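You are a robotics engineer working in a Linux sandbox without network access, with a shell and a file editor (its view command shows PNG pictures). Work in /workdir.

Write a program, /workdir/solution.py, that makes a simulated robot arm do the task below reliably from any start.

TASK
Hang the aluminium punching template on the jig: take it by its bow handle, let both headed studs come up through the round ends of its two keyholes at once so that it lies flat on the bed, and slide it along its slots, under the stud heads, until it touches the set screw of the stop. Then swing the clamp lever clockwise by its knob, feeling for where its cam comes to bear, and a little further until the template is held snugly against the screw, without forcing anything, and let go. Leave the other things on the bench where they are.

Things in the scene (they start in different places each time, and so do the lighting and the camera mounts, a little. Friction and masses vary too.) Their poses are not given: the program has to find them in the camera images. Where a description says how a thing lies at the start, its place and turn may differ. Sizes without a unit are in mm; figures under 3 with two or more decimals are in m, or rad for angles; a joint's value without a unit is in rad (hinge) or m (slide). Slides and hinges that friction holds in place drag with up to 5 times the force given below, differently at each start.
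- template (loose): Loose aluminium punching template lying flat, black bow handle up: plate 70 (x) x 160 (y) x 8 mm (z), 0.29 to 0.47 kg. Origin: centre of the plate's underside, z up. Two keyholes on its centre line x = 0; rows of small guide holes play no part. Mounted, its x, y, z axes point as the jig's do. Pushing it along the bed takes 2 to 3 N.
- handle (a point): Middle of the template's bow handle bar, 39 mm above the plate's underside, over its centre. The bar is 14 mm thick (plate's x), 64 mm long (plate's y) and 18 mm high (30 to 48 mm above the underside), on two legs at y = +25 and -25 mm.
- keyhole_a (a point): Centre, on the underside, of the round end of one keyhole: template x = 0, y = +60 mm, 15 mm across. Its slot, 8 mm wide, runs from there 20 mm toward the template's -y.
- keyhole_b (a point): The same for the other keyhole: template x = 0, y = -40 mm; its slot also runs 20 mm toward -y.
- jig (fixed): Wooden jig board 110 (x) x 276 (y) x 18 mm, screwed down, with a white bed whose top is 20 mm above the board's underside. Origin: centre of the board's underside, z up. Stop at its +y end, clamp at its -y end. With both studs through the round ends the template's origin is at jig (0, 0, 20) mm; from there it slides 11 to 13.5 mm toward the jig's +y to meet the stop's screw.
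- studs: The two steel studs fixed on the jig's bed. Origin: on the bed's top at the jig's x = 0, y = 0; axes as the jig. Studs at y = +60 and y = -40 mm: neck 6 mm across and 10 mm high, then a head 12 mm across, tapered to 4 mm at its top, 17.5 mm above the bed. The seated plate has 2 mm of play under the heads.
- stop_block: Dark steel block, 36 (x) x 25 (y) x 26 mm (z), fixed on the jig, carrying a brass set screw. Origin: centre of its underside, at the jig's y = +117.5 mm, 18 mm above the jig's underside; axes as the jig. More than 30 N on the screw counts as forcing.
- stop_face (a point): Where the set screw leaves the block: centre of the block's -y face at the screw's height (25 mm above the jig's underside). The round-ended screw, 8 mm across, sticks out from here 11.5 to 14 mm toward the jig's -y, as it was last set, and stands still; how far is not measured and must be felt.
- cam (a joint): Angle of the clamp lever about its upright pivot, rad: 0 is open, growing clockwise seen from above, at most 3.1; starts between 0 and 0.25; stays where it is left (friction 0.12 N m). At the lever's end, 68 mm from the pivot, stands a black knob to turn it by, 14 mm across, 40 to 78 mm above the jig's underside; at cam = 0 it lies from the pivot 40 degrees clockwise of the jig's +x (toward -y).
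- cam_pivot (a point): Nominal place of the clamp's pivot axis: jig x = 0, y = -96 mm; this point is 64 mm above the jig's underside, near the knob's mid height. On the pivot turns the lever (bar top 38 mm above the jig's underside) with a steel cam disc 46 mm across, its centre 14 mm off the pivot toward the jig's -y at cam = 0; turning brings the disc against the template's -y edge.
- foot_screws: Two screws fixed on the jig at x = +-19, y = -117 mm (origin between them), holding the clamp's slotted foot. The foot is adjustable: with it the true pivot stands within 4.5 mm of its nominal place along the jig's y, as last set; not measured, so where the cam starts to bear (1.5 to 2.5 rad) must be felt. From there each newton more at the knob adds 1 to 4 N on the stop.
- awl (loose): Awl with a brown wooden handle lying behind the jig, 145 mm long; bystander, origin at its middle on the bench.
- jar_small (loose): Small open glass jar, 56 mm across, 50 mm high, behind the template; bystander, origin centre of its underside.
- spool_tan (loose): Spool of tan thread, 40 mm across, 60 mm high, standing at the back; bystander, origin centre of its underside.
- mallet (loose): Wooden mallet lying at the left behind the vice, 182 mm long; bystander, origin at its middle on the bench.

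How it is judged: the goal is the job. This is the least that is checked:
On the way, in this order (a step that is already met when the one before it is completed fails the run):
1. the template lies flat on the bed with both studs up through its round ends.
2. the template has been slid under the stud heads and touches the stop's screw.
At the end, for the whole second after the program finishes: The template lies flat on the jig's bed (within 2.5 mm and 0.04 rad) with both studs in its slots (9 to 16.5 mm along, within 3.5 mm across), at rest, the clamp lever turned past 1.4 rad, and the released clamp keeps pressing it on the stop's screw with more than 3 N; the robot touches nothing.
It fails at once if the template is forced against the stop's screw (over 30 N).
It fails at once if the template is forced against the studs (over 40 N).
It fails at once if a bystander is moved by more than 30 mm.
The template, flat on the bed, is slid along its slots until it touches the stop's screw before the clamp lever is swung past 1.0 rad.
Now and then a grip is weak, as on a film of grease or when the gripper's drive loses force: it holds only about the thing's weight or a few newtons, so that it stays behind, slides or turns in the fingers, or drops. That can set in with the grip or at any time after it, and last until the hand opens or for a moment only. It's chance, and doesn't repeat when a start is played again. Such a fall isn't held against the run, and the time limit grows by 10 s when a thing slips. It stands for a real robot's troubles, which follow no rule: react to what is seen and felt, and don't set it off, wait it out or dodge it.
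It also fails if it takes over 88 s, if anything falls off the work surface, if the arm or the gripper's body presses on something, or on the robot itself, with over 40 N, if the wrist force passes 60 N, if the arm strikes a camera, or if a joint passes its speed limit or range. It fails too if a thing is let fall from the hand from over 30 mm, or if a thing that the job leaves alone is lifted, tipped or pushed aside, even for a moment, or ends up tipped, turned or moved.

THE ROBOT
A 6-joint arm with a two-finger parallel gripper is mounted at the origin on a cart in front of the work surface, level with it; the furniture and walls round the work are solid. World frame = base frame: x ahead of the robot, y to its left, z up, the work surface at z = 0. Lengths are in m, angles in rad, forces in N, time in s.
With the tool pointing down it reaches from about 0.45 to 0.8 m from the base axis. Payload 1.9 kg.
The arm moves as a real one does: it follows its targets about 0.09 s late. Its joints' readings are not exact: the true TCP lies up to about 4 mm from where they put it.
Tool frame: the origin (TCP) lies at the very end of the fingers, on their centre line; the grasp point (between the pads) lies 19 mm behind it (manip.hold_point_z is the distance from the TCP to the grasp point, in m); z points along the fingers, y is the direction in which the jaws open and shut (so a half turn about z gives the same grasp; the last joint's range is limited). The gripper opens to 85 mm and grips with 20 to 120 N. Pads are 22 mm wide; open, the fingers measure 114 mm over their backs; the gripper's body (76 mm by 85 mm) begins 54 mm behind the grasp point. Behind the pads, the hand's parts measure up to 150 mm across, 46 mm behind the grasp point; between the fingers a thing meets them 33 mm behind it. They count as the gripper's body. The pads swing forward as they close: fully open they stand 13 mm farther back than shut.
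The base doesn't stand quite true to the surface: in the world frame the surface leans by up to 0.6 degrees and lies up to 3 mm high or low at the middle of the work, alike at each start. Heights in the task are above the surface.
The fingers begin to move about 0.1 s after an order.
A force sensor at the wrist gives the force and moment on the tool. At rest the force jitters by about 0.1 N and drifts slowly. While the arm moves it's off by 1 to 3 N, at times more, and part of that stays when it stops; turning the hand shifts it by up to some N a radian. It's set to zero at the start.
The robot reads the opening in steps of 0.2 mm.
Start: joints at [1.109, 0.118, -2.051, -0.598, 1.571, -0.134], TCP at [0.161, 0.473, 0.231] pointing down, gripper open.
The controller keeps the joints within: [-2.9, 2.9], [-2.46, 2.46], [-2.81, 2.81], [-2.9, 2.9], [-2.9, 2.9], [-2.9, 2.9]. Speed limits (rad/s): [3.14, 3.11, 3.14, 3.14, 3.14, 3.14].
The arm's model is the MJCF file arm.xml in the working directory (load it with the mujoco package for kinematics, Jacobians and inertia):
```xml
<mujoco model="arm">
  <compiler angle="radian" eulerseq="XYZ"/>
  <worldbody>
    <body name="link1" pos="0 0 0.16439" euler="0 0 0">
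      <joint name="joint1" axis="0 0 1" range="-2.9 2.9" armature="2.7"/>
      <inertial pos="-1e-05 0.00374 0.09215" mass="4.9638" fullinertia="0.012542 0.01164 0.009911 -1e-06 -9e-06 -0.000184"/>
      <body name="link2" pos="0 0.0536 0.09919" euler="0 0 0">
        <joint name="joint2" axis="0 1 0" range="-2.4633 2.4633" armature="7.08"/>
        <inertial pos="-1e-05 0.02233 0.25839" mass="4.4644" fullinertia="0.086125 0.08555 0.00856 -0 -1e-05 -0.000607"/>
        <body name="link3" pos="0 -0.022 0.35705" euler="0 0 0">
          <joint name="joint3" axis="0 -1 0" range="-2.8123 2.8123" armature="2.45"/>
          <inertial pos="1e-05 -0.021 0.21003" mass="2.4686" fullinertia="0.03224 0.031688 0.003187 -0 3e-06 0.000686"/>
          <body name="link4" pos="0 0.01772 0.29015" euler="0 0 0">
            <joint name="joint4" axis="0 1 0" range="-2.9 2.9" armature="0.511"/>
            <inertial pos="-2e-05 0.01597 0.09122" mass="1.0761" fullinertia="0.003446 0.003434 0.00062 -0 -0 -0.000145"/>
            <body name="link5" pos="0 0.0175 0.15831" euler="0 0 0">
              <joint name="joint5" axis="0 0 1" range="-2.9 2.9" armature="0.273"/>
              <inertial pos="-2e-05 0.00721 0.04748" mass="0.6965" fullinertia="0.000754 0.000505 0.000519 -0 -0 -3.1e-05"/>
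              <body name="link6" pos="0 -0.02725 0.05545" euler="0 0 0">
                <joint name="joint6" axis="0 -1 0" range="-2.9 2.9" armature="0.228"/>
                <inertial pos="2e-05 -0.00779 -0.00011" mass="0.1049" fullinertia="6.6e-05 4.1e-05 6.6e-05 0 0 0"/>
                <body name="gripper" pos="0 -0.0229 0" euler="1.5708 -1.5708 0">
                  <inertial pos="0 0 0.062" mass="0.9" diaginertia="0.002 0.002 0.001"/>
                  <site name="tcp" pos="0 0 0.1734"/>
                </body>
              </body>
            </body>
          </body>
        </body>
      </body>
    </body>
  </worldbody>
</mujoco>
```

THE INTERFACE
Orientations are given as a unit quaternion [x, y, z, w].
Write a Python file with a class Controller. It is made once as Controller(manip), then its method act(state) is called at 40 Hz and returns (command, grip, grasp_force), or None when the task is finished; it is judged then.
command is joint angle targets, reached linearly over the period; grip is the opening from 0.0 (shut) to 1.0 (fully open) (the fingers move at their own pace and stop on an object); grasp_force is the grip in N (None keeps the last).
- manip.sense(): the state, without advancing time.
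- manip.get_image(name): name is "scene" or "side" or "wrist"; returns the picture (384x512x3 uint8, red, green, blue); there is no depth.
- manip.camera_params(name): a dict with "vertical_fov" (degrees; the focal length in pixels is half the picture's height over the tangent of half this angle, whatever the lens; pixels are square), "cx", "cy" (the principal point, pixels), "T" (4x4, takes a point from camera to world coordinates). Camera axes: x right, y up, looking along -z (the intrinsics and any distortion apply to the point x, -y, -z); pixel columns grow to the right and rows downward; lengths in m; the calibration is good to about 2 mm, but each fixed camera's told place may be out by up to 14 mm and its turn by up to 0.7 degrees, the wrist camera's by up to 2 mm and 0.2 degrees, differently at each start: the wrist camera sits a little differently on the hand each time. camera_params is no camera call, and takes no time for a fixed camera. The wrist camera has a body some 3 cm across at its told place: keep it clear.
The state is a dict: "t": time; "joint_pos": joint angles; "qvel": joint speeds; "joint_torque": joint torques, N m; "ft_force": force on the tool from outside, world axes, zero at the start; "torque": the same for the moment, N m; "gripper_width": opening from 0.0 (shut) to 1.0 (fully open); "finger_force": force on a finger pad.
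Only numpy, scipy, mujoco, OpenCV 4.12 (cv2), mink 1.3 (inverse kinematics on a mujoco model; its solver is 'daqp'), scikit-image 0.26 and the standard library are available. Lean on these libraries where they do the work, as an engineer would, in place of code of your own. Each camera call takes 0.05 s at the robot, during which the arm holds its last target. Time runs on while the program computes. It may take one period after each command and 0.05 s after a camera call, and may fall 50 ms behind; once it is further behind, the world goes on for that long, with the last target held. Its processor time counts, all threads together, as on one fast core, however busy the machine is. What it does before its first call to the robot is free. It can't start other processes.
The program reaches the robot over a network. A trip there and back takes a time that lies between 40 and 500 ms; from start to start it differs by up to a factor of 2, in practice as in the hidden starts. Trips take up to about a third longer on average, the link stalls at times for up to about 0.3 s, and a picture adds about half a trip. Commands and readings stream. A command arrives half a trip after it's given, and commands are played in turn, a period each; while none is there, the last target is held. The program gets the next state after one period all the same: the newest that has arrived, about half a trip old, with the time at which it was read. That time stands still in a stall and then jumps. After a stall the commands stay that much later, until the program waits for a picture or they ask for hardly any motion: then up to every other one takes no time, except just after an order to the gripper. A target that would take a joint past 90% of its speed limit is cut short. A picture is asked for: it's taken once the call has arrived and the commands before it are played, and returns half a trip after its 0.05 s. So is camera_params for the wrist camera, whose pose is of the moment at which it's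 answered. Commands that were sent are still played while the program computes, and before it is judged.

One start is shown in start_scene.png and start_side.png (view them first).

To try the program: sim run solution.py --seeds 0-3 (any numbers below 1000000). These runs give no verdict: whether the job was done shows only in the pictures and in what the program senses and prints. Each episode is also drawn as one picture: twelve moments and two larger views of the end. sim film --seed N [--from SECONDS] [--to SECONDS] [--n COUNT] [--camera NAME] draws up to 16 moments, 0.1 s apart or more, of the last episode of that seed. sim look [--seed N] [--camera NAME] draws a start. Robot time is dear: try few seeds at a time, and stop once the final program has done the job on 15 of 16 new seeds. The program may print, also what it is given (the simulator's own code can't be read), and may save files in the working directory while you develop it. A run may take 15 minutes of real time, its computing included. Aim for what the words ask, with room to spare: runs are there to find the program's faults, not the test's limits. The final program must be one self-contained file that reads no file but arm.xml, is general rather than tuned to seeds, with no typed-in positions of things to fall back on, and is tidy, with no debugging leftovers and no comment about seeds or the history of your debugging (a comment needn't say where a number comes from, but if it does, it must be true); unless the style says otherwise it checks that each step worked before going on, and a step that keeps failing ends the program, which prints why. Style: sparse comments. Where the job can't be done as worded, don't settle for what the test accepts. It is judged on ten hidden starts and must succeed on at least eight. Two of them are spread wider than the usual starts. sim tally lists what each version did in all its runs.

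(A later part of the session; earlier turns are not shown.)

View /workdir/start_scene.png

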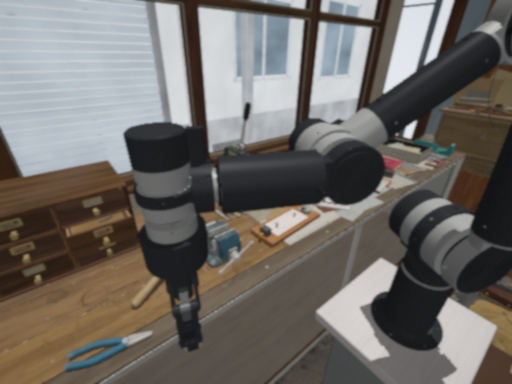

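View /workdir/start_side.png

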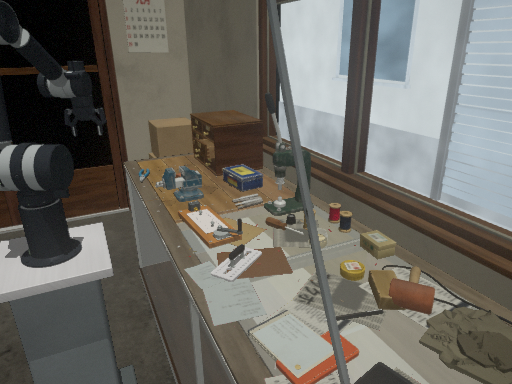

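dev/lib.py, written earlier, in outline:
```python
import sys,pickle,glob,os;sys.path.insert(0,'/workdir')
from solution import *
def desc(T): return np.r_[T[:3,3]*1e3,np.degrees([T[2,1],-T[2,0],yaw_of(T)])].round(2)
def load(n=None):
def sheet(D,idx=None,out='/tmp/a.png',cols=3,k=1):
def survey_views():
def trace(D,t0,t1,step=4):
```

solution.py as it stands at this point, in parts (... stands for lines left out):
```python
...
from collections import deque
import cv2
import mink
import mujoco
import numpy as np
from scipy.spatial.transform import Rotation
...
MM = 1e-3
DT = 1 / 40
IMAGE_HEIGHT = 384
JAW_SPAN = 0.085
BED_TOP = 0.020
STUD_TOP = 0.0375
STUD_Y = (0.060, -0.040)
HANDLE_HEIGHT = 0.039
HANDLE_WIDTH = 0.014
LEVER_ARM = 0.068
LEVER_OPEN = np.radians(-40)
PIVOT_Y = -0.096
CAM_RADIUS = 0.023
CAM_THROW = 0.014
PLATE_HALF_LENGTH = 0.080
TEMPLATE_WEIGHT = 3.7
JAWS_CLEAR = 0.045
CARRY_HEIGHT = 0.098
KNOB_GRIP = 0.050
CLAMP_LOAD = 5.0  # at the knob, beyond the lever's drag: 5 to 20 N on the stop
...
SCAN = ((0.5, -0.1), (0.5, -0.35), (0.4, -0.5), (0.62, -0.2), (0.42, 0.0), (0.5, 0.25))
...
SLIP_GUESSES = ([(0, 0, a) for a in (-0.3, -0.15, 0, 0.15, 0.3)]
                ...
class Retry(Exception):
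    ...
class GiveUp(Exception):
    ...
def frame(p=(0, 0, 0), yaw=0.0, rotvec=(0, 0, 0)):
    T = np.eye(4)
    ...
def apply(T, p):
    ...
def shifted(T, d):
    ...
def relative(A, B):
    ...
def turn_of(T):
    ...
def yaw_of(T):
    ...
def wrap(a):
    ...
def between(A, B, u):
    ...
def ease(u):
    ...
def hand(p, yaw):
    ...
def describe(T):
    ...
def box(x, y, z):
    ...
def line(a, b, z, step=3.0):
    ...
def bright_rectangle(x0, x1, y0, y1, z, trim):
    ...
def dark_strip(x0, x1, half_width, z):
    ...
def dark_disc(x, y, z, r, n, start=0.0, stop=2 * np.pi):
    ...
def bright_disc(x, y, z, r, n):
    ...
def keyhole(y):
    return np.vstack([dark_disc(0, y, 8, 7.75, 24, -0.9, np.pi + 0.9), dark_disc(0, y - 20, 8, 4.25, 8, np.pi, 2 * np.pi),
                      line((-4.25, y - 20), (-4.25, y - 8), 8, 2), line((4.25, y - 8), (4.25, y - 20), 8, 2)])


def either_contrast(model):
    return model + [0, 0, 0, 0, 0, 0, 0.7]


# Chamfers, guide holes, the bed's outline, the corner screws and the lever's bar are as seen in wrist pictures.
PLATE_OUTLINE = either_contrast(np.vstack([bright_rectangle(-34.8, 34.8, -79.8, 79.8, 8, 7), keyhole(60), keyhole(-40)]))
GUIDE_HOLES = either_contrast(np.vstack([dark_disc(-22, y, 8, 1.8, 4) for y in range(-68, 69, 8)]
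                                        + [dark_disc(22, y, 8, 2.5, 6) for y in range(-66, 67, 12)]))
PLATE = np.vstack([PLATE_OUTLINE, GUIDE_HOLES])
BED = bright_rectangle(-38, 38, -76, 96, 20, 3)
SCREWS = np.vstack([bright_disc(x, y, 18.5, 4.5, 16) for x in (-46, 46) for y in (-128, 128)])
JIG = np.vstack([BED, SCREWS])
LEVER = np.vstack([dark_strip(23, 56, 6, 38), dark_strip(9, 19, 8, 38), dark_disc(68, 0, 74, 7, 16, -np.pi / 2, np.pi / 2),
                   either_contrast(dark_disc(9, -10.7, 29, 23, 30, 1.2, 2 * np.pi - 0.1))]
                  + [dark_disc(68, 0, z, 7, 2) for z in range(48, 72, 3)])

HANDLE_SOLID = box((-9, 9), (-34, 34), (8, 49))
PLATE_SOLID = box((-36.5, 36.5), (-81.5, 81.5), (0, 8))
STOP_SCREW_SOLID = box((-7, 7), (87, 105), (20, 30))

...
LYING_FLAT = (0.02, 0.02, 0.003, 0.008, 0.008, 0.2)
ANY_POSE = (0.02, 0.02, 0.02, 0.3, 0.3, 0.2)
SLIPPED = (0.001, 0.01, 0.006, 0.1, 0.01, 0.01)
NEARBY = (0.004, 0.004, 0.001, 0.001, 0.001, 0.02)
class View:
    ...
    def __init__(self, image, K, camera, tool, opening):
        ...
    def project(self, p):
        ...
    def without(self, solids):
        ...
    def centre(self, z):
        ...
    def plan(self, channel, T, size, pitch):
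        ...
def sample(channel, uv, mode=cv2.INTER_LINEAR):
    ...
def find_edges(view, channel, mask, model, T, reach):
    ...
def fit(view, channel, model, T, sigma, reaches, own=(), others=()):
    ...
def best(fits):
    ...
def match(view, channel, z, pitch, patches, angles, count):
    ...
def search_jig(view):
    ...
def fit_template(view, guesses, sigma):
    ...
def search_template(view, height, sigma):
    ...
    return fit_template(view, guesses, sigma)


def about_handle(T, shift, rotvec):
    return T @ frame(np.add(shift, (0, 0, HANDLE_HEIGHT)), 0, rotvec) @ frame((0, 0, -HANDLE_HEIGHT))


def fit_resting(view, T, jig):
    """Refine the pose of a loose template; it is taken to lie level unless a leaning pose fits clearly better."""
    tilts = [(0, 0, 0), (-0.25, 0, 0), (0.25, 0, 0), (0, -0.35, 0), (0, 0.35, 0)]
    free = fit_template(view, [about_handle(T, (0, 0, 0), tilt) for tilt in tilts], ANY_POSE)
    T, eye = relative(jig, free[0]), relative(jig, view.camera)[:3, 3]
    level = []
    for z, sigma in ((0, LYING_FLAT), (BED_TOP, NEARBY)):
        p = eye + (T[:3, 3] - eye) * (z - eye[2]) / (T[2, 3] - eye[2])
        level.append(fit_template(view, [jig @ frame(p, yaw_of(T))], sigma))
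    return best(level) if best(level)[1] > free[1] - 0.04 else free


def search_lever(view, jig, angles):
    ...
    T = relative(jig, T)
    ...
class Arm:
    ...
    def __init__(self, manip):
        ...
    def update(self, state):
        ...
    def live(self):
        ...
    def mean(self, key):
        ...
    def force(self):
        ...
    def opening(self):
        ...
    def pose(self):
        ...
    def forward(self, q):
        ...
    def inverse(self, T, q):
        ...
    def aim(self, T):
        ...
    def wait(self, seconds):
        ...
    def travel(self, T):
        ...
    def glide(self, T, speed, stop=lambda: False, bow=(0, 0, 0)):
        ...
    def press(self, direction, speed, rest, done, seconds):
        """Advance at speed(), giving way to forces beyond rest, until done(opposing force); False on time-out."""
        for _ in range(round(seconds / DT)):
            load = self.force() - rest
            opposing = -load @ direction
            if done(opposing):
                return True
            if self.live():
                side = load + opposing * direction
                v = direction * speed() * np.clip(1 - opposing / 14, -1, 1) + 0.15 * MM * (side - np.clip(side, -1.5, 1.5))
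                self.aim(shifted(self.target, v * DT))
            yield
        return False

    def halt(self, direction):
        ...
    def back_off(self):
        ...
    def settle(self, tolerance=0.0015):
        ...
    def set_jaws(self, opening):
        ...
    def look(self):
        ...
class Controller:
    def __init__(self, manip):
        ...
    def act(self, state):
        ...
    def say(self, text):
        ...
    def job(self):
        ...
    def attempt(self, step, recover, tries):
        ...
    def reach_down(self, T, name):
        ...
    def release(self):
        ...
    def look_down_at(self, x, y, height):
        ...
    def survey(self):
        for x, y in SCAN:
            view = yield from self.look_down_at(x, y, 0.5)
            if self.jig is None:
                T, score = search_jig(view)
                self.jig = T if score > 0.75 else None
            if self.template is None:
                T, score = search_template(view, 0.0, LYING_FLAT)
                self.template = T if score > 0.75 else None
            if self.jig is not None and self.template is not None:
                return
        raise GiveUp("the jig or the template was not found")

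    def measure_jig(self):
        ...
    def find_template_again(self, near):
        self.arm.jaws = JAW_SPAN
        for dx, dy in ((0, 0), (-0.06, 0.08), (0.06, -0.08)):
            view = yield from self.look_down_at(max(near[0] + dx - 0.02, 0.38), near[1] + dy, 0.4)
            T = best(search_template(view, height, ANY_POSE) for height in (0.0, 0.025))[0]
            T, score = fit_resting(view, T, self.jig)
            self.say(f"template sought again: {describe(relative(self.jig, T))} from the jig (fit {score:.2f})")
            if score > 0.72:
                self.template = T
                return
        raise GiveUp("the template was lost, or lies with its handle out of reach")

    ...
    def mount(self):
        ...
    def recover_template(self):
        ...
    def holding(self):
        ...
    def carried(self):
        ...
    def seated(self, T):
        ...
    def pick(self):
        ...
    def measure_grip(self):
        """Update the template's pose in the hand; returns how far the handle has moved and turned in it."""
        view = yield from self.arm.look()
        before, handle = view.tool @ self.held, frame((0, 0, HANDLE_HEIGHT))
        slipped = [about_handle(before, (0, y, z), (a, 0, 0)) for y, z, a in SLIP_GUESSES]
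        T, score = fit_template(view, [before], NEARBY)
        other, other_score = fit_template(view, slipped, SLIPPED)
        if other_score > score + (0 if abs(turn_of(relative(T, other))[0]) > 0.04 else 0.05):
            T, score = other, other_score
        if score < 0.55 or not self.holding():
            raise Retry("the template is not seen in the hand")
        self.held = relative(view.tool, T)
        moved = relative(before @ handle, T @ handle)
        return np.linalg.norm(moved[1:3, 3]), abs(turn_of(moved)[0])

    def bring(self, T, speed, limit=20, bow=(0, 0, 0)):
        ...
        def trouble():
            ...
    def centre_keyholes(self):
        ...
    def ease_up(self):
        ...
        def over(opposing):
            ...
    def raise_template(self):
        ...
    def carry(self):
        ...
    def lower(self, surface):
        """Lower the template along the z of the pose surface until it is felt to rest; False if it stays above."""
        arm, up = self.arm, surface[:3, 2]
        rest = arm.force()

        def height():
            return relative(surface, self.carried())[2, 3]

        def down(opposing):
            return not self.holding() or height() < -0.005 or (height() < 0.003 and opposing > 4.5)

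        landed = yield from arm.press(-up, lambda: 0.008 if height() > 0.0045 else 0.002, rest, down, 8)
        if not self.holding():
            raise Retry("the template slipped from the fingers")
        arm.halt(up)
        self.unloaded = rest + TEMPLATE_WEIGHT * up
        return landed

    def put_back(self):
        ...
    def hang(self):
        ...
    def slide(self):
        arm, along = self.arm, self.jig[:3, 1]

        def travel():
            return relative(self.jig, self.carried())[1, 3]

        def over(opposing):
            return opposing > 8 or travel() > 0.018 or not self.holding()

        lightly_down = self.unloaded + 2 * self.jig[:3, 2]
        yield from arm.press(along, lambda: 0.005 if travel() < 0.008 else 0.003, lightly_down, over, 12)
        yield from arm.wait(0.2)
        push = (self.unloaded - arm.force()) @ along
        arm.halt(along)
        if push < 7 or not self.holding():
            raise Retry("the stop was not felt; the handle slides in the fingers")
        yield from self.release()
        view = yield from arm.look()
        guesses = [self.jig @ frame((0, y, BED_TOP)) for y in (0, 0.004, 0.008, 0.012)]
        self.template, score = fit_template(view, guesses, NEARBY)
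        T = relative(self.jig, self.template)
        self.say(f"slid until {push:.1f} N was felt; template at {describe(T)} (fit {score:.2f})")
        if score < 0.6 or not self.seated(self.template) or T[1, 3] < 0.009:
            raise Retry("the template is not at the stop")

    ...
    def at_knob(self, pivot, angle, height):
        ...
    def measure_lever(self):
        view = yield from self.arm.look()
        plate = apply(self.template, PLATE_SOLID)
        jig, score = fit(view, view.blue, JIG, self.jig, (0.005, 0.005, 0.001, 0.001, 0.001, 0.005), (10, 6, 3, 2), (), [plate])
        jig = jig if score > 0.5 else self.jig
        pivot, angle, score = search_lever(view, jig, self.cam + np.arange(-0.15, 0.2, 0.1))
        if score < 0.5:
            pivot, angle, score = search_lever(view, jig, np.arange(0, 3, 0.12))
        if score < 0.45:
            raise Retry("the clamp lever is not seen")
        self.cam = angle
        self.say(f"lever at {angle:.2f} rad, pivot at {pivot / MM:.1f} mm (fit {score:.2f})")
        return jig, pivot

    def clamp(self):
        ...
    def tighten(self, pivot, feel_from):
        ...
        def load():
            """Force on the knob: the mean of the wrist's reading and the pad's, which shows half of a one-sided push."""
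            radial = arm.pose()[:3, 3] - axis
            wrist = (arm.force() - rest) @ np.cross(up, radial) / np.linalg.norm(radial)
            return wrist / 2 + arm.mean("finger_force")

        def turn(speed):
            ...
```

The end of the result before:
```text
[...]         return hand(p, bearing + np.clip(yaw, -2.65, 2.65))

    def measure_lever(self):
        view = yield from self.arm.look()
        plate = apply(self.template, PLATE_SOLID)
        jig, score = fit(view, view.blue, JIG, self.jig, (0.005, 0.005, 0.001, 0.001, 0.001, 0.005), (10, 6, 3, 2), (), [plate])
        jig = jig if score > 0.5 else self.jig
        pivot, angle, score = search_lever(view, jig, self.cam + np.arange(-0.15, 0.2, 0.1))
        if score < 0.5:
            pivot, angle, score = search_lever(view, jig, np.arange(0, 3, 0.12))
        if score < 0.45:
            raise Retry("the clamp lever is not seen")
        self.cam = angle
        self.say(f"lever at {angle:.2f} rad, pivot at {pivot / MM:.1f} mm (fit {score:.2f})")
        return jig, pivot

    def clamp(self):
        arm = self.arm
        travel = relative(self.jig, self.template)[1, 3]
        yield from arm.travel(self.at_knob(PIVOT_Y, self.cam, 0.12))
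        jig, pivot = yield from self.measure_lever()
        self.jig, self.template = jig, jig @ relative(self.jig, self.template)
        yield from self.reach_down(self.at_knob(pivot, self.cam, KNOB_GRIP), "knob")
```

```bash
cd /workdir; python - <<'E'
s=open('solution.py').read()
def r(a,b):
    global s
    assert a in s,a
    s=s.replace(a,b)
r("(height() < 0.003 and","(height() < 0.004 and");r("height() > 0.0045","height() > 0.005")
r('''        raise GiveUp("the template was lost, or lies with its handle out of reach")
''','''        self.template = None
        yield from self.survey()
''')
r('''raise GiveUp("the jig or the template was not found")''','''raise GiveUp("the jig was not found" if self.jig is None else "the template was not found lying handle up")''')
r('''    return np.vstack([dark_disc(0, y, 8, 7.75, 24, -0.9, np.pi + 0.9), dark_disc(0, y - 20, 8, 4.25, 8, np.pi, 2 * np.pi),
''','''    return np.vstack([dark_disc(0, y, 8, 7.75, 24, -0.9, np.pi + 0.9), dark_disc(0, y - 20, 8, 4.25, 8, -np.pi, 0),
''')
r("79.8, 8, 7), keyhole(60), keyhole(-40)]))","79.8, 8, 7),\n                                           keyhole(60), keyhole(-40)]))")
r("dark_strip(9, 19, 8, 38), dark_disc(68","dark_strip(9, 19, 8, 38),\n                   dark_disc(68")
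r('''                v = direction * speed() * np.clip(1 - opposing / 14, -1, 1) + 0.15 * MM * (side - np.clip(side, -1.5, 1.5))
                self.aim(shifted(self.target, v * DT))''','''                advance = direction * speed() * np.clip(1 - opposing / 14, -1, 1)
                give = 0.15 * MM * (side - np.clip(side, -1.5, 1.5))
                self.aim(shifted(self.target, (advance + give) * DT))''')
r('''        plate = apply(self.template, PLATE_SOLID)
        jig, score = fit(view, view.blue, JIG, self.jig, (0.005, 0.005, 0.001, 0.001, 0.001, 0.005), (10, 6, 3, 2), (), [plate])''','''        plate, sigma = apply(self.template, PLATE_SOLID), (0.005, 0.005, 0.001, 0.001, 0.001, 0.005)
        jig, score = fit(view, view.blue, JIG, self.jig, sigma, (10, 6, 3, 2), others=[plate])''')
r('''"""Force on the knob: the mean of the wrist's reading and the pad's, which shows half of a one-sided push."""''','''"""Force on the knob, averaged from the wrist and the pads (which show half of a one-sided push)."""''')
open('solution.py','w').write(s)
E
tail -68 solution.py; sim run solution.py --seeds 100-107
```

```text
            pivot, angle, score = search_lever(view, jig, np.arange(0, 3, 0.12))
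        if score < 0.45:
            raise Retry("the clamp lever is not seen")
        self.cam = angle
        self.say(f"lever at {angle:.2f} rad, pivot at {pivot / MM:.1f} mm (fit {score:.2f})")
        return jig, pivot

    def clamp(self):
        arm = self.arm
        travel = relative(self.jig, self.template)[1, 3]
        yield from arm.travel(self.at_knob(PIVOT_Y, self.cam, 0.12))
        jig, pivot = yield from self.measure_lever()
        self.jig, self.template = jig, jig @ relative(self.jig, self.template)
        yield from self.reach_down(self.at_knob(pivot, self.cam, KNOB_GRIP), "knob")
        # The knob is held loosely: it turns in the jaws, and an error in the pivot's place loads nothing.
        yield from arm.set_jaws(0.019)
        yield from arm.settle()
        expected = np.arccos(np.clip((pivot + CAM_RADIUS + PLATE_HALF_LENGTH - travel) / CAM_THROW, -1, 1))
        held_at = yield from self.tighten(pivot, np.clip(expected - 0.3, 1.2, 2.2))
        yield from self.release()
        yield from self.measure_lever()
        if self.cam < max(1.4, held_at - 0.15):
            raise Retry("the lever did not stay where it was turned")
        self.say("done")

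    def tighten(self, pivot, feel_from):
        """Swing the lever to feel_from, then on until the cam bears; returns the angle that the hand reached."""
        arm, rest = self.arm, self.arm.force()
        axis, up = apply(self.jig, (0, pivot, KNOB_GRIP)), self.jig[:3, 2]

        def load():
            """Force on the knob, averaged from the wrist and the pads (which show half of a one-sided push)."""
            radial = arm.pose()[:3, 3] - axis
            wrist = (arm.force() - rest) @ np.cross(up, radial) / np.linalg.norm(radial)
            return wrist / 2 + arm.mean("finger_force")

        def turn(speed):
            if arm.live():
                self.cam += speed * DT
                arm.aim(self.at_knob(pivot, self.cam, KNOB_GRIP))
            if load() > 19 or self.cam > 2.9:
                raise Retry("the lever is jammed" if self.cam <= 2.9 else "the cam was not felt to bear")

        # A lever that is already near the plate is first eased back, so that its free drag can be felt.
        while self.cam > feel_from - 0.25:
            turn(-0.4)
            yield
        start, loads, extra = self.cam, [], 0.0
        while extra < CLAMP_LOAD - 0.4:
            if extra < 1.0:
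                while self.cam < 1.35 or len(loads) < 16 or load() < np.median(loads[-80:]) + 2.0:
                    turn(0.1 + np.clip(3 * min(self.cam - start, feel_from - self.cam), 0, 0.6))
                    yield
                    if self.cam > start + 0.2 and arm.live():
                        loads.append(load())
                drag = np.median(loads[-80:])
            else:
                goal = self.cam + np.clip((CLAMP_LOAD - extra) / 120, 0.008, 0.03)
                while self.cam < goal:
                    turn(0.1)
                    yield
            yield from arm.wait(0.4)
            yield from arm.settle(0.03)
            extra = load() - drag
        radial = relative(self.jig, arm.pose())[:2, 3] - (0, pivot)
        angle = wrap(LEVER_OPEN - np.arctan2(radial[1], radial[0]) - 1.5) + 1.5
        self.say(f"cam bears: {extra:.1f} N at the knob over a drag of {drag:.1f} N, at {angle:.2f} rad")
        return angle
seed 100: ran (41.49 s, 0.99 s of it while the program computed)
  peaks (forces smoothed over 0.04 s; joint_speed as a share of its limit): {'wrist_N': 11.23, 'joint_speed': 0.58}
  printed:
      4.7 s  jig at (436.2, 12.8, 1.4) mm, turn -0.181, lean 0.003 (fit 1.00)
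      6.5 s  template at (538.7, -255.8, 1.7) mm, turn -0.319, lean 0.005 (fit 0.99)
     20.2 s  template on the studs at (0.7, -0.1, 19.1) mm, turn 0.002, lean 0.002
     26.5 s  slid until 9.7 N was felt; template at (0.7, 13.1, 20.1) mm, turn 0.003, lean 0.000 (fit 0.77)
     28.3 s  lever at 0.16 rad, pivot at -92.1 mm (fit 0.86)
     38.1 s  cam bears: 5.0 N at the knob over a drag of 4.1 N, at 1.81 rad
     40.1 s  lever at 1.75 rad, pivot at -91.3 mm (fit 0.91)
     40.1 s  done
seed 101: ran (42.67 s, 1.0 s of it while the program computed)
  peaks (forces smoothed over 0.04 s; joint_speed as a share of its limit): {'wrist_N': 12.14, 'joint_speed': 0.62}
  printed:
      4.5 s  jig at (459.9, 23.4, 2.5) mm, turn 0.043, lean 0.003 (fit 1.00)
      6.5 s  template at (443.1, -313.2, 1.1) mm, turn -1.278, lean 0.007 (fit 0.99)
     20.3 s  template on the studs at (0.5, 0.3, 19.6) mm, turn 0.001, lean 0.001
     26.9 s  slid until 8.5 N was felt; template at (1.5, 12.5, 19.6) mm, turn -0.000, lean 0.000 (fit 0.78)
     28.5 s  lever at 0.25 rad, pivot at -92.3 mm (fit 0.81)
     39.4 s  cam bears: 5.0 N at the knob over a drag of 5.0 N, at 1.91 rad
     41.3 s  lever at 1.86 rad, pivot at -92.5 mm (fit 0.92)
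     41.3 s  done
seed 102: ran (43.18 s, 1.01 s of it while the program computed)
  peaks (forces smoothed over 0.04 s; joint_speed as a share of its limit): {'wrist_N': 14.32, 'joint_speed': 0.62}
  printed:
      4.6 s  jig at (470.6, -38.2, -0.0) mm, turn -0.076, lean 0.003 (fit 1.00)
      6.5 s  template at (569.3, -284.2, 0.3) mm, turn -1.075, lean 0.003 (fit 0.99)
     19.7 s  template on the studs at (0.6, -0.3, 18.9) mm, turn 0.004, lean 0.001
     26.1 s  slid until 9.4 N was felt; template at (-0.0, 12.9, 19.5) mm, turn -0.003, lean 0.000 (fit 0.89)
     27.8 s  lever at 0.24 rad, pivot at -99.1 mm (fit 0.89)
     39.7 s  cam bears: 4.8 N at the knob over a drag of 5.6 N, at 2.43 rad
     41.8 s  lever at 2.40 rad, pivot at -99.3 mm (fit 0.84)
     41.8 s  done
seed 103: ran (45.88 s, 1.47 s of it while the program computed)
  peaks (forces smoothed over 0.04 s; joint_speed as a share of its limit): {'wrist_N': 14.23, 'joint_speed': 0.59}
  printed:
      7.0 s  jig at (476.1, -71.0, 1.7) mm, turn 0.147, lean 0.005 (fit 1.00)
      8.9 s  template at (411.1, -387.1, 0.5) mm, turn -1.159, lean 0.005 (fit 0.96)
     23.4 s  template on the studs at (0.8, -0.2, 18.5) mm, turn -0.001, lean 0.002
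     29.9 s  slid until 8.8 N was felt; template at (-0.1, 12.7, 19.6) mm, turn -0.002, lean 0.000 (fit 0.73)
     31.3 s  lever at 0.18 rad, pivot at -95.4 mm (fit 0.86)
     42.3 s  cam bears: 5.1 N at the knob over a drag of 6.7 N, at 2.09 rad
     44.5 s  lever at 2.05 rad, pivot at -96.2 mm (fit 0.86)
     44.5 s  done
seed 104: ran (43.87 s, 1.31 s of it while the program computed)
  peaks (forces smoothed over 0.04 s; joint_speed as a share of its limit): {'wrist_N': 10.89, 'joint_speed': 0.58}
  printed:
      6.7 s  jig at (437.5, -38.0, 1.7) mm, turn -0.146, lean 0.002 (fit 1.00)
      8.5 s  template at (429.4, -290.6, 0.9) mm, turn -1.083, lean 0.005 (fit 0.97)
     22.0 s  template on the studs at (0.4, 0.2, 19.5) mm, turn -0.001, lean 0.001
     27.7 s  slid until 8.7 N was felt; template at (0.1, 11.5, 19.8) mm, turn -0.001, lean 0.000 (fit 0.73)
     29.4 s  lever at 0.16 rad, pivot at -99.5 mm (fit 0.88)
     40.6 s  cam bears: 4.6 N at the knob over a drag of 5.0 N, at 2.33 rad
     42.5 s  lever at 2.28 rad, pivot at -99.5 mm (fit 0.82)
     42.5 s  done
seed 105: ran (55.39 s, 1.69 s of it while the program computed)
  peaks (forces smoothed over 0.04 s; joint_speed as a share of its limit): {'wrist_N': 12.18, 'joint_speed': 0.56}
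  printed:
      6.8 s  jig at (471.0, -36.3, 1.9) mm, turn 0.009, lean 0.003 (fit 1.00)
      8.6 s  template at (488.3, -382.1, 1.2) mm, turn -0.861, lean 0.004 (fit 0.98)
     22.9 s  the template did not go down over the studs
     33.4 s  template on the studs at (0.3, -0.2, 19.9) mm, turn -0.002, lean 0.001
     39.9 s  slid until 8.9 N was felt; template at (-0.2, 13.3, 20.0) mm, turn -0.006, lean 0.000 (fit 0.79)
     41.6 s  lever at 0.15 rad, pivot at -95.3 mm (fit 0.91)
     52.1 s  cam bears: 5.0 N at the knob over a drag of 5.6 N, at 2.06 rad
     54.1 s  lever at 2.03 rad, pivot at -95.1 mm (fit 0.92)
     54.1 s  done
seed 106: ran (56.63 s, 1.63 s of it while the program computed)
  peaks (forces smoothed over 0.04 s; joint_speed as a share of its limit): {'wrist_N': 16.78, 'joint_speed': 0.67}
  printed:
      5.6 s  jig at (464.3, -106.1, 1.9) mm, turn -0.011, lean 0.003 (fit 1.00)
      7.6 s  template at (543.7, -365.9, 2.8) mm, turn -1.559, lean 0.007 (fit 0.94)
     21.9 s  template on the studs at (0.4, -0.1, 21.3) mm, turn -0.002, lean 0.016
     27.8 s  the stop was not felt; the handle slides in the fingers
     31.2 s  template sought again: (0.5, 10.8, 29.2) mm, turn -0.002, lean 0.131 from the jig (fit 0.81)
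     33.7 s  template at (464.1, -92.2, 22.8) mm, turn -0.012, lean 0.003 (fit 0.75)
     40.5 s  slid until 9.5 N was felt; template at (-0.5, 13.4, 20.1) mm, turn -0.004, lean 0.000 (fit 0.79)
     42.0 s  lever at 0.08 rad, pivot at -94.1 mm (fit 0.84)
     53.0 s  cam bears: 4.7 N at the knob over a drag of 7.7 N, at 2.05 rad
     55.3 s  lever at 2.02 rad, pivot at -94.5 mm (fit 0.92)
     55.3 s  done
seed 107: ran (54.18 s, 1.23 s of it while the program computed)
  peaks (forces smoothed over 0.04 s; joint_speed as a share of its limit): {'wrist_N': 13.14, 'joint_speed': 0.64}
  printed:
      4.9 s  jig at (437.0, 6.8, 0.6) mm, turn 0.100, lean 0.002 (fit 1.00)
      6.8 s  template at (446.6, -313.6, -0.3) mm, turn -0.604, lean 0.005 (fit 0.99)
     20.9 s  the template did not go down over the studs
     31.9 s  template on the studs at (0.6, -0.1, 19.0) mm, turn -0.001, lean 0.002
     37.8 s  slid until 9.8 N was felt; template at (-0.1, 11.5, 19.7) mm, turn -0.004, lean 0.000 (fit 0.72)
     39.6 s  lever at 0.05 rad, pivot at -97.7 mm (fit 0.84)
     50.7 s  cam bears: 5.0 N at the knob over a drag of 4.5 N, at 2.19 rad
     52.8 s  lever at 2.16 rad, pivot at -98.3 mm (fit 0.88)
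     52.8 s  done
seed 100 drawn, picture: /workdir/pics/film_44_100.png
seed 101 drawn, picture: /workdir/pics/film_44_101.png
seed 102 drawn, picture: /workdir/pics/film_44_102.png
seed 103 drawn, picture: /workdir/pics/film_44_103.png
seed 104 drawn, picture: /workdir/pics/film_44_104.png
seed 105 drawn, picture: /workdir/pics/film_44_105.png
seed 106 drawn, picture: /workdir/pics/film_44_106.png
seed 107 drawn, picture: /workdir/pics/film_44_107.png
8 run
```

```bash
cd /workdir; sed 's|^        if other_score > score + (0|        print("   held",round(score,2),round(other_score,2),desc(self.grasp@relative(view.tool,T)),desc(self.grasp@relative(view.tool,other)),desc(relative(self.jig,T)),self.arm.force())\n&|' solution.py | cat - dev/suffix.py > dev/run.py; sim run dev/run.py --seeds 105-107
```

```text
seed 105: ran (53.36 s, 2.12 s of it while the program computed)
  peaks (forces smoothed over 0.04 s; joint_speed as a share of its limit): {'wrist_N': 12.71, 'joint_speed': 0.56}
  printed:
      6.8 s  jig at (471.0, -36.3, 1.9) mm, turn 0.009, lean 0.003 (fit 1.00)
      8.5 s  template at (488.3, -382.2, 1.2) mm, turn -0.861, lean 0.004 (fit 0.98)
     12.2 s  the template slipped from the fingers
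     15.1 s  template sought again: (13.7, -350.2, -0.5) mm, turn -0.866, lean 0.001 from the jig (fit 1.00)
     17.1 s  template at (490.1, -384.2, 1.1) mm, turn -0.857, lean 0.005 (fit 0.99)
       held 0.99 0.99 [ 2.66 -0.04 -0.51 -0.    0.    0.2 ] [ 2.61 -0.07 -0.39 -0.25  0.08  0.13] [  17.87 -350.01   97.56    0.22    0.06  -49.43] [ 0.41 -0.09 -4.42]
       held 0.97 0.97 [ 0.09 -0.23 -0.89 -0.   -0.    0.28] [ 0.09 -0.28 -0.71 -0.35 -0.11  0.26] [ 0.32 -0.29 55.52 -0.   -0.05  0.07] [-0.46 -0.07 -4.18]
       held 0.91 0.9 [ 0.69 -0.35 -1.33 -0.01 -0.    0.44] [ 0.62 -0.53 -0.88 -1.1  -0.23  0.36] [ 0.91 -0.03 17.46 -0.01 -0.09  0.19] [-0.86 -0.27  6.3 ]
     31.5 s  template on the studs at (0.9, -0.0, 17.5) mm, turn 0.003, lean 0.002
     37.8 s  slid until 8.7 N was felt; template at (0.7, 13.2, 20.4) mm, turn -0.009, lean 0.000 (fit 0.76)
     39.4 s  lever at 0.15 rad, pivot at -95.3 mm (fit 0.88)
     50.0 s  cam bears: 4.7 N at the knob over a drag of 5.3 N, at 2.05 rad
     52.0 s  lever at 2.03 rad, pivot at -95.4 mm (fit 0.91)
     52.0 s  done
    dev/log/1569204.pkl
seed 106: ran (45.26 s, 1.07 s of it while the program computed)
  peaks (forces smoothed over 0.04 s; joint_speed as a share of its limit): {'wrist_N': 17.61, 'joint_speed': 0.67}
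  printed:
      5.6 s  jig at (464.3, -106.1, 1.9) mm, turn -0.011, lean 0.003 (fit 1.00)
      7.6 s  template at (543.7, -365.9, 2.8) mm, turn -1.559, lean 0.007 (fit 0.94)
       held 0.91 0.93 [ 1.14  1.05 -3.03 -0.    0.   -0.  ] [ 1.07  1.2  -5.11  1.91  0.09 -0.04] [  83.33 -260.18   95.16    0.28    0.07  -88.69] [ 0.77 -0.35 -2.9 ]
       held 0.9 0.92 [ 0.06  0.98 -3.67 -0.    0.    0.07] [ 0.06  0.96 -3.99  0.37  0.09  0.08] [ 0.26 -0.13 55.16 -0.01 -0.03  0.07] [ 0.06 -0.38 -2.67]
       held 0.91 0.88 [ 0.13  1.02 -2.41 -0.    0.   -0.13] [ 0.23  1.08 -1.8   0.37 -0.15 -0.01] [ 0.52 -0.06 20.34 -0.04 -0.11 -0.19] [-2.79  0.97  7.49]
     21.9 s  template on the studs at (0.5, -0.1, 20.3) mm, turn -0.003, lean 0.002
     28.8 s  slid until 8.9 N was felt; template at (-0.5, 13.2, 20.4) mm, turn 0.001, lean 0.000 (fit 0.75)
     30.5 s  lever at 0.08 rad, pivot at -94.1 mm (fit 0.83)
     41.7 s  cam bears: 5.1 N at the knob over a drag of 8.1 N, at 2.05 rad
     43.8 s  lever at 2.02 rad, pivot at -94.6 mm (fit 0.91)
     43.8 s  done
    dev/log/1567536.pkl
seed 107: ran (54.47 s, 1.42 s of it while the program computed)
  peaks (forces smoothed over 0.04 s; joint_speed as a share of its limit): {'wrist_N': 13.43, 'joint_speed': 0.64}
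  printed:
      4.9 s  jig at (437.0, 6.8, 0.7) mm, turn 0.100, lean 0.002 (fit 1.00)
      6.8 s  template at (446.5, -313.6, -0.2) mm, turn -0.604, lean 0.005 (fit 0.99)
       held 1.0 1.0 [ 1.52  0.51 -0.79  0.   -0.    0.23] [ 1.49  0.57 -1.34  0.59 -0.11  0.19] [ -21.21 -320.29   96.94    0.24    0.05  -40.11] [ 0.46  0.26 -3.04]
       held 0.94 0.95 [-0.18  0.66 -0.57  0.   -0.    0.1 ] [-0.19  0.68 -0.8   0.34 -0.03  0.09] [ 0.15  0.32 56.05 -0.01 -0.05 -0.11] [ 0.86  0.26 -3.16]
       held 0.89 0.9 [ 0.07  0.78 -0.29 -0.   -0.    0.08] [ 0.15  0.53  1.19 -2.41 -0.21  0.18] [ 0.57  0.01 18.84 -0.02 -0.1  -0.02] [-0.96  0.59  6.91]
     20.9 s  the template did not go down over the studs
       held 0.98 0.99 [-0.13  0.45  0.96 -2.41 -0.21  0.15] [-0.12  0.7  -0.57 -0.08 -0.21  0.16] [-0.21 -0.2  41.73 -2.44 -0.32 -0.06] [ 0.55  0.62 -3.2 ]
       held 0.97 0.9 [ 0.22  0.71 -0.2  -0.08 -0.21  0.11] [ 0.27  0.5   1.17 -2.16 -0.48  0.18] [ 0.62 -0.16 19.   -0.02 -0.09 -0.08] [-0.77  0.45  5.71]
     32.0 s  template on the studs at (0.6, -0.2, 19.0) mm, turn -0.001, lean 0.002
     38.0 s  slid until 9.2 N was felt; template at (-0.2, 11.5, 19.6) mm, turn -0.004, lean 0.000 (fit 0.72)
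     39.8 s  lever at 0.05 rad, pivot at -97.7 mm (fit 0.82)
     50.9 s  cam bears: 5.3 N at the knob over a drag of 4.6 N, at 2.19 rad
     53.0 s  lever at 2.16 rad, pivot at -98.3 mm (fit 0.91)
     53.0 s  done
    dev/log/1568313.pkl
seed 105 drawn, picture: /workdir/pics/film_47_105.png
seed 106 drawn, picture: /workdir/pics/film_47_106.png
seed 107 drawn, picture: /workdir/pics/film_47_107.png
3 run
```

```bash
cd /workdir; python - <<'E'
s=open('solution.py').read()
def r(a,b):
    global s
    assert a in s,a
    s=s.replace(a,b)
r('''        if other_score > score + (0 if abs(turn_of(relative(T, other))[0]) > 0.04 else 0.05):
''','''        # Close to the bed, the bed's own edges can fake a small tilt.
        tilted_aloft = relative(self.jig, T)[2, 3] > STUD_TOP and abs(turn_of(relative(T, other))[0]) > 0.04
        if other_score > score + (0 if tilted_aloft else 0.05):
''')
r('''        level.append(fit_template(view, [jig @ frame(p, yaw_of(T))], sigma))
''','''        level.append(fit_template(view, [jig @ frame(p, yaw_of(T))], sigma))
    if np.linalg.norm(T[:2, 3]) < 0.025:
        level.append(fit_on_studs(view, jig))
''')
r('''def fit_resting(''','''def fit_on_studs(view, jig):
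    return fit_template(view, [jig @ frame((0, y, BED_TOP)) for y in (0, 0.004, 0.008, 0.012)], NEARBY)


def fit_resting(''')
r('''        guesses = [self.jig @ frame((0, y, BED_TOP)) for y in (0, 0.004, 0.008, 0.012)]
        self.template, score = fit_template(view, guesses, NEARBY)
''','''        self.template, score = fit_on_studs(view, self.jig)
''')
open('solution.py','w').write(s)
E
cat > dev/t6.py <<'E'
from lib import *
for f in sorted(glob.glob('dev/log/*'))[2:]:
    D=pickle.load(open(f,'rb'));J=D['jig']
    for a in D['views'][3:]:
        v=View(*a);p=relative(J,v.tool)[:3,3]
        if a[4]>.04 and p[2]>.12 and (np.hypot(*p[:2])<.04 or a[2][2,3]>.36 and np.hypot(*p[:2])<.08):
            T=best(search_template(v,h,ANY_POSE) for h in (0,.025))[0]
            T,s=fit_resting(v,T,J);print(f[8:],round(a[2][2,3],2),round(s,2),desc(relative(J,T)))
E
python dev/t6.py
```

```text
1468608.pkl 0.27 0.84 [ 0.77 12.23 19.89 -0.   -0.    0.11]
1468617.pkl 0.27 0.81 [ 3.57 12.06 20.63  0.   -0.   -0.26]
1468717.pkl 0.27 0.72 [ 1.7  12.66 18.61  0.   -0.    0.14]
1469116.pkl 0.27 0.82 [ 1.88 12.71 19.12 -0.   -0.    0.18]
1476418.pkl 0.28 0.78 [ 0.81 12.87 19.22 -0.    0.   -0.1 ]
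1476430.pkl 0.28 0.83 [ 1.38 13.61 20.28  0.    0.   -0.23]
1476793.pkl 0.27 0.79 [ 2.09 13.67 19.51  0.    0.   -0.24]
1477236.pkl 0.29 0.49 [-85.01  49.72  36.12 -19.72  21.41  -5.35]
1477236.pkl 0.28 0.87 [ 3.28 12.57 20.86  0.   -0.    0.09]
1480185.pkl 0.27 0.79 [ 0.32 12.65 20.11  0.    0.   -0.2 ]
1480294.pkl 0.28 0.88 [ 0.86 11.82 19.21  0.    0.    0.02]
1481183.pkl 0.28 0.79 [ 2.01 10.75 19.21 -0.    0.   -0.19]
1484081.pkl 0.28 0.73 [ 1.74 12.11 18.91  0.   -0.    0.15]
1498305.pkl 0.28 0.85 [ 1.45 12.27 20.38  0.   -0.    0.08]
1499227.pkl 0.28 0.81 [ 1.93 12.74 18.97 -0.   -0.    0.28]
1501160.pkl 0.38 0.99 [122.52 -12.8    0.49  -0.04   0.02   6.12]
1501160.pkl 0.27 0.76 [ 0.42 12.82 19.28  0.    0.    0.28]
1522370.pkl 0.38 0.83 [-2.03 -1.59 20.28 -0.   -0.    0.06]
1522370.pkl 0.3 0.96 [-0.09 -0.15 19.77  0.   -0.    0.08]
1522370.pkl 0.27 0.84 [ 0.92 12.21 19.92  0.   -0.    0.16]
1522925.pkl 0.38 0.89 [ 5.37 -3.69 20.8   0.   -0.    0.17]
1522925.pkl 0.3 0.91 [ 4.48  0.84 20.65  0.   -0.    0.17]
1522925.pkl 0.27 0.75 [ 2.58 12.   19.85 -0.   -0.    0.62]
1523662.pkl 0.38 0.76 [-0.79  1.19 20.5   0.    0.   -0.63]
1523662.pkl 0.3 0.8 [ 1.08  3.41 20.32  0.    0.   -0.33]
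1523662.pkl 0.28 0.84 [ 0.24 14.4  21.03  0.01 -0.    0.22]
1535073.pkl 0.28 0.81 [ 1.01 13.75 20.06  0.    0.   -0.13]
1543461.pkl 0.4 0.39 [-50.35  22.97  21.29  -7.13  31.98  -7.15]
1546240.pkl 0.4 0.94 [ 14.8  -27.65  32.54  -9.07   4.56  -1.43]
1546240.pkl 0.29 0.95 [ 16.76 -25.79  34.21  -8.95   3.15  -1.14]
1546240.pkl 0.28 0.94 [ 0.19 12.07 19.93  0.   -0.    0.08]
1546375.pkl 0.27 0.71 [ 1.61 12.71 18.69  0.   -0.    0.38]
1546563.pkl 0.28 0.83 [ 1.42 13.93 20.53 -0.    0.   -0.26]
1567536.pkl 0.28 0.79 [ 1.19 13.66 20.48 -0.   -0.   -0.04]
1568313.pkl 0.27 0.72 [ 1.96 12.43 19.67  0.    0.   -0.21]
1569204.pkl 0.27 0.75 [ 3.87 12.55 20.3  -0.   -0.   -0.54]
```

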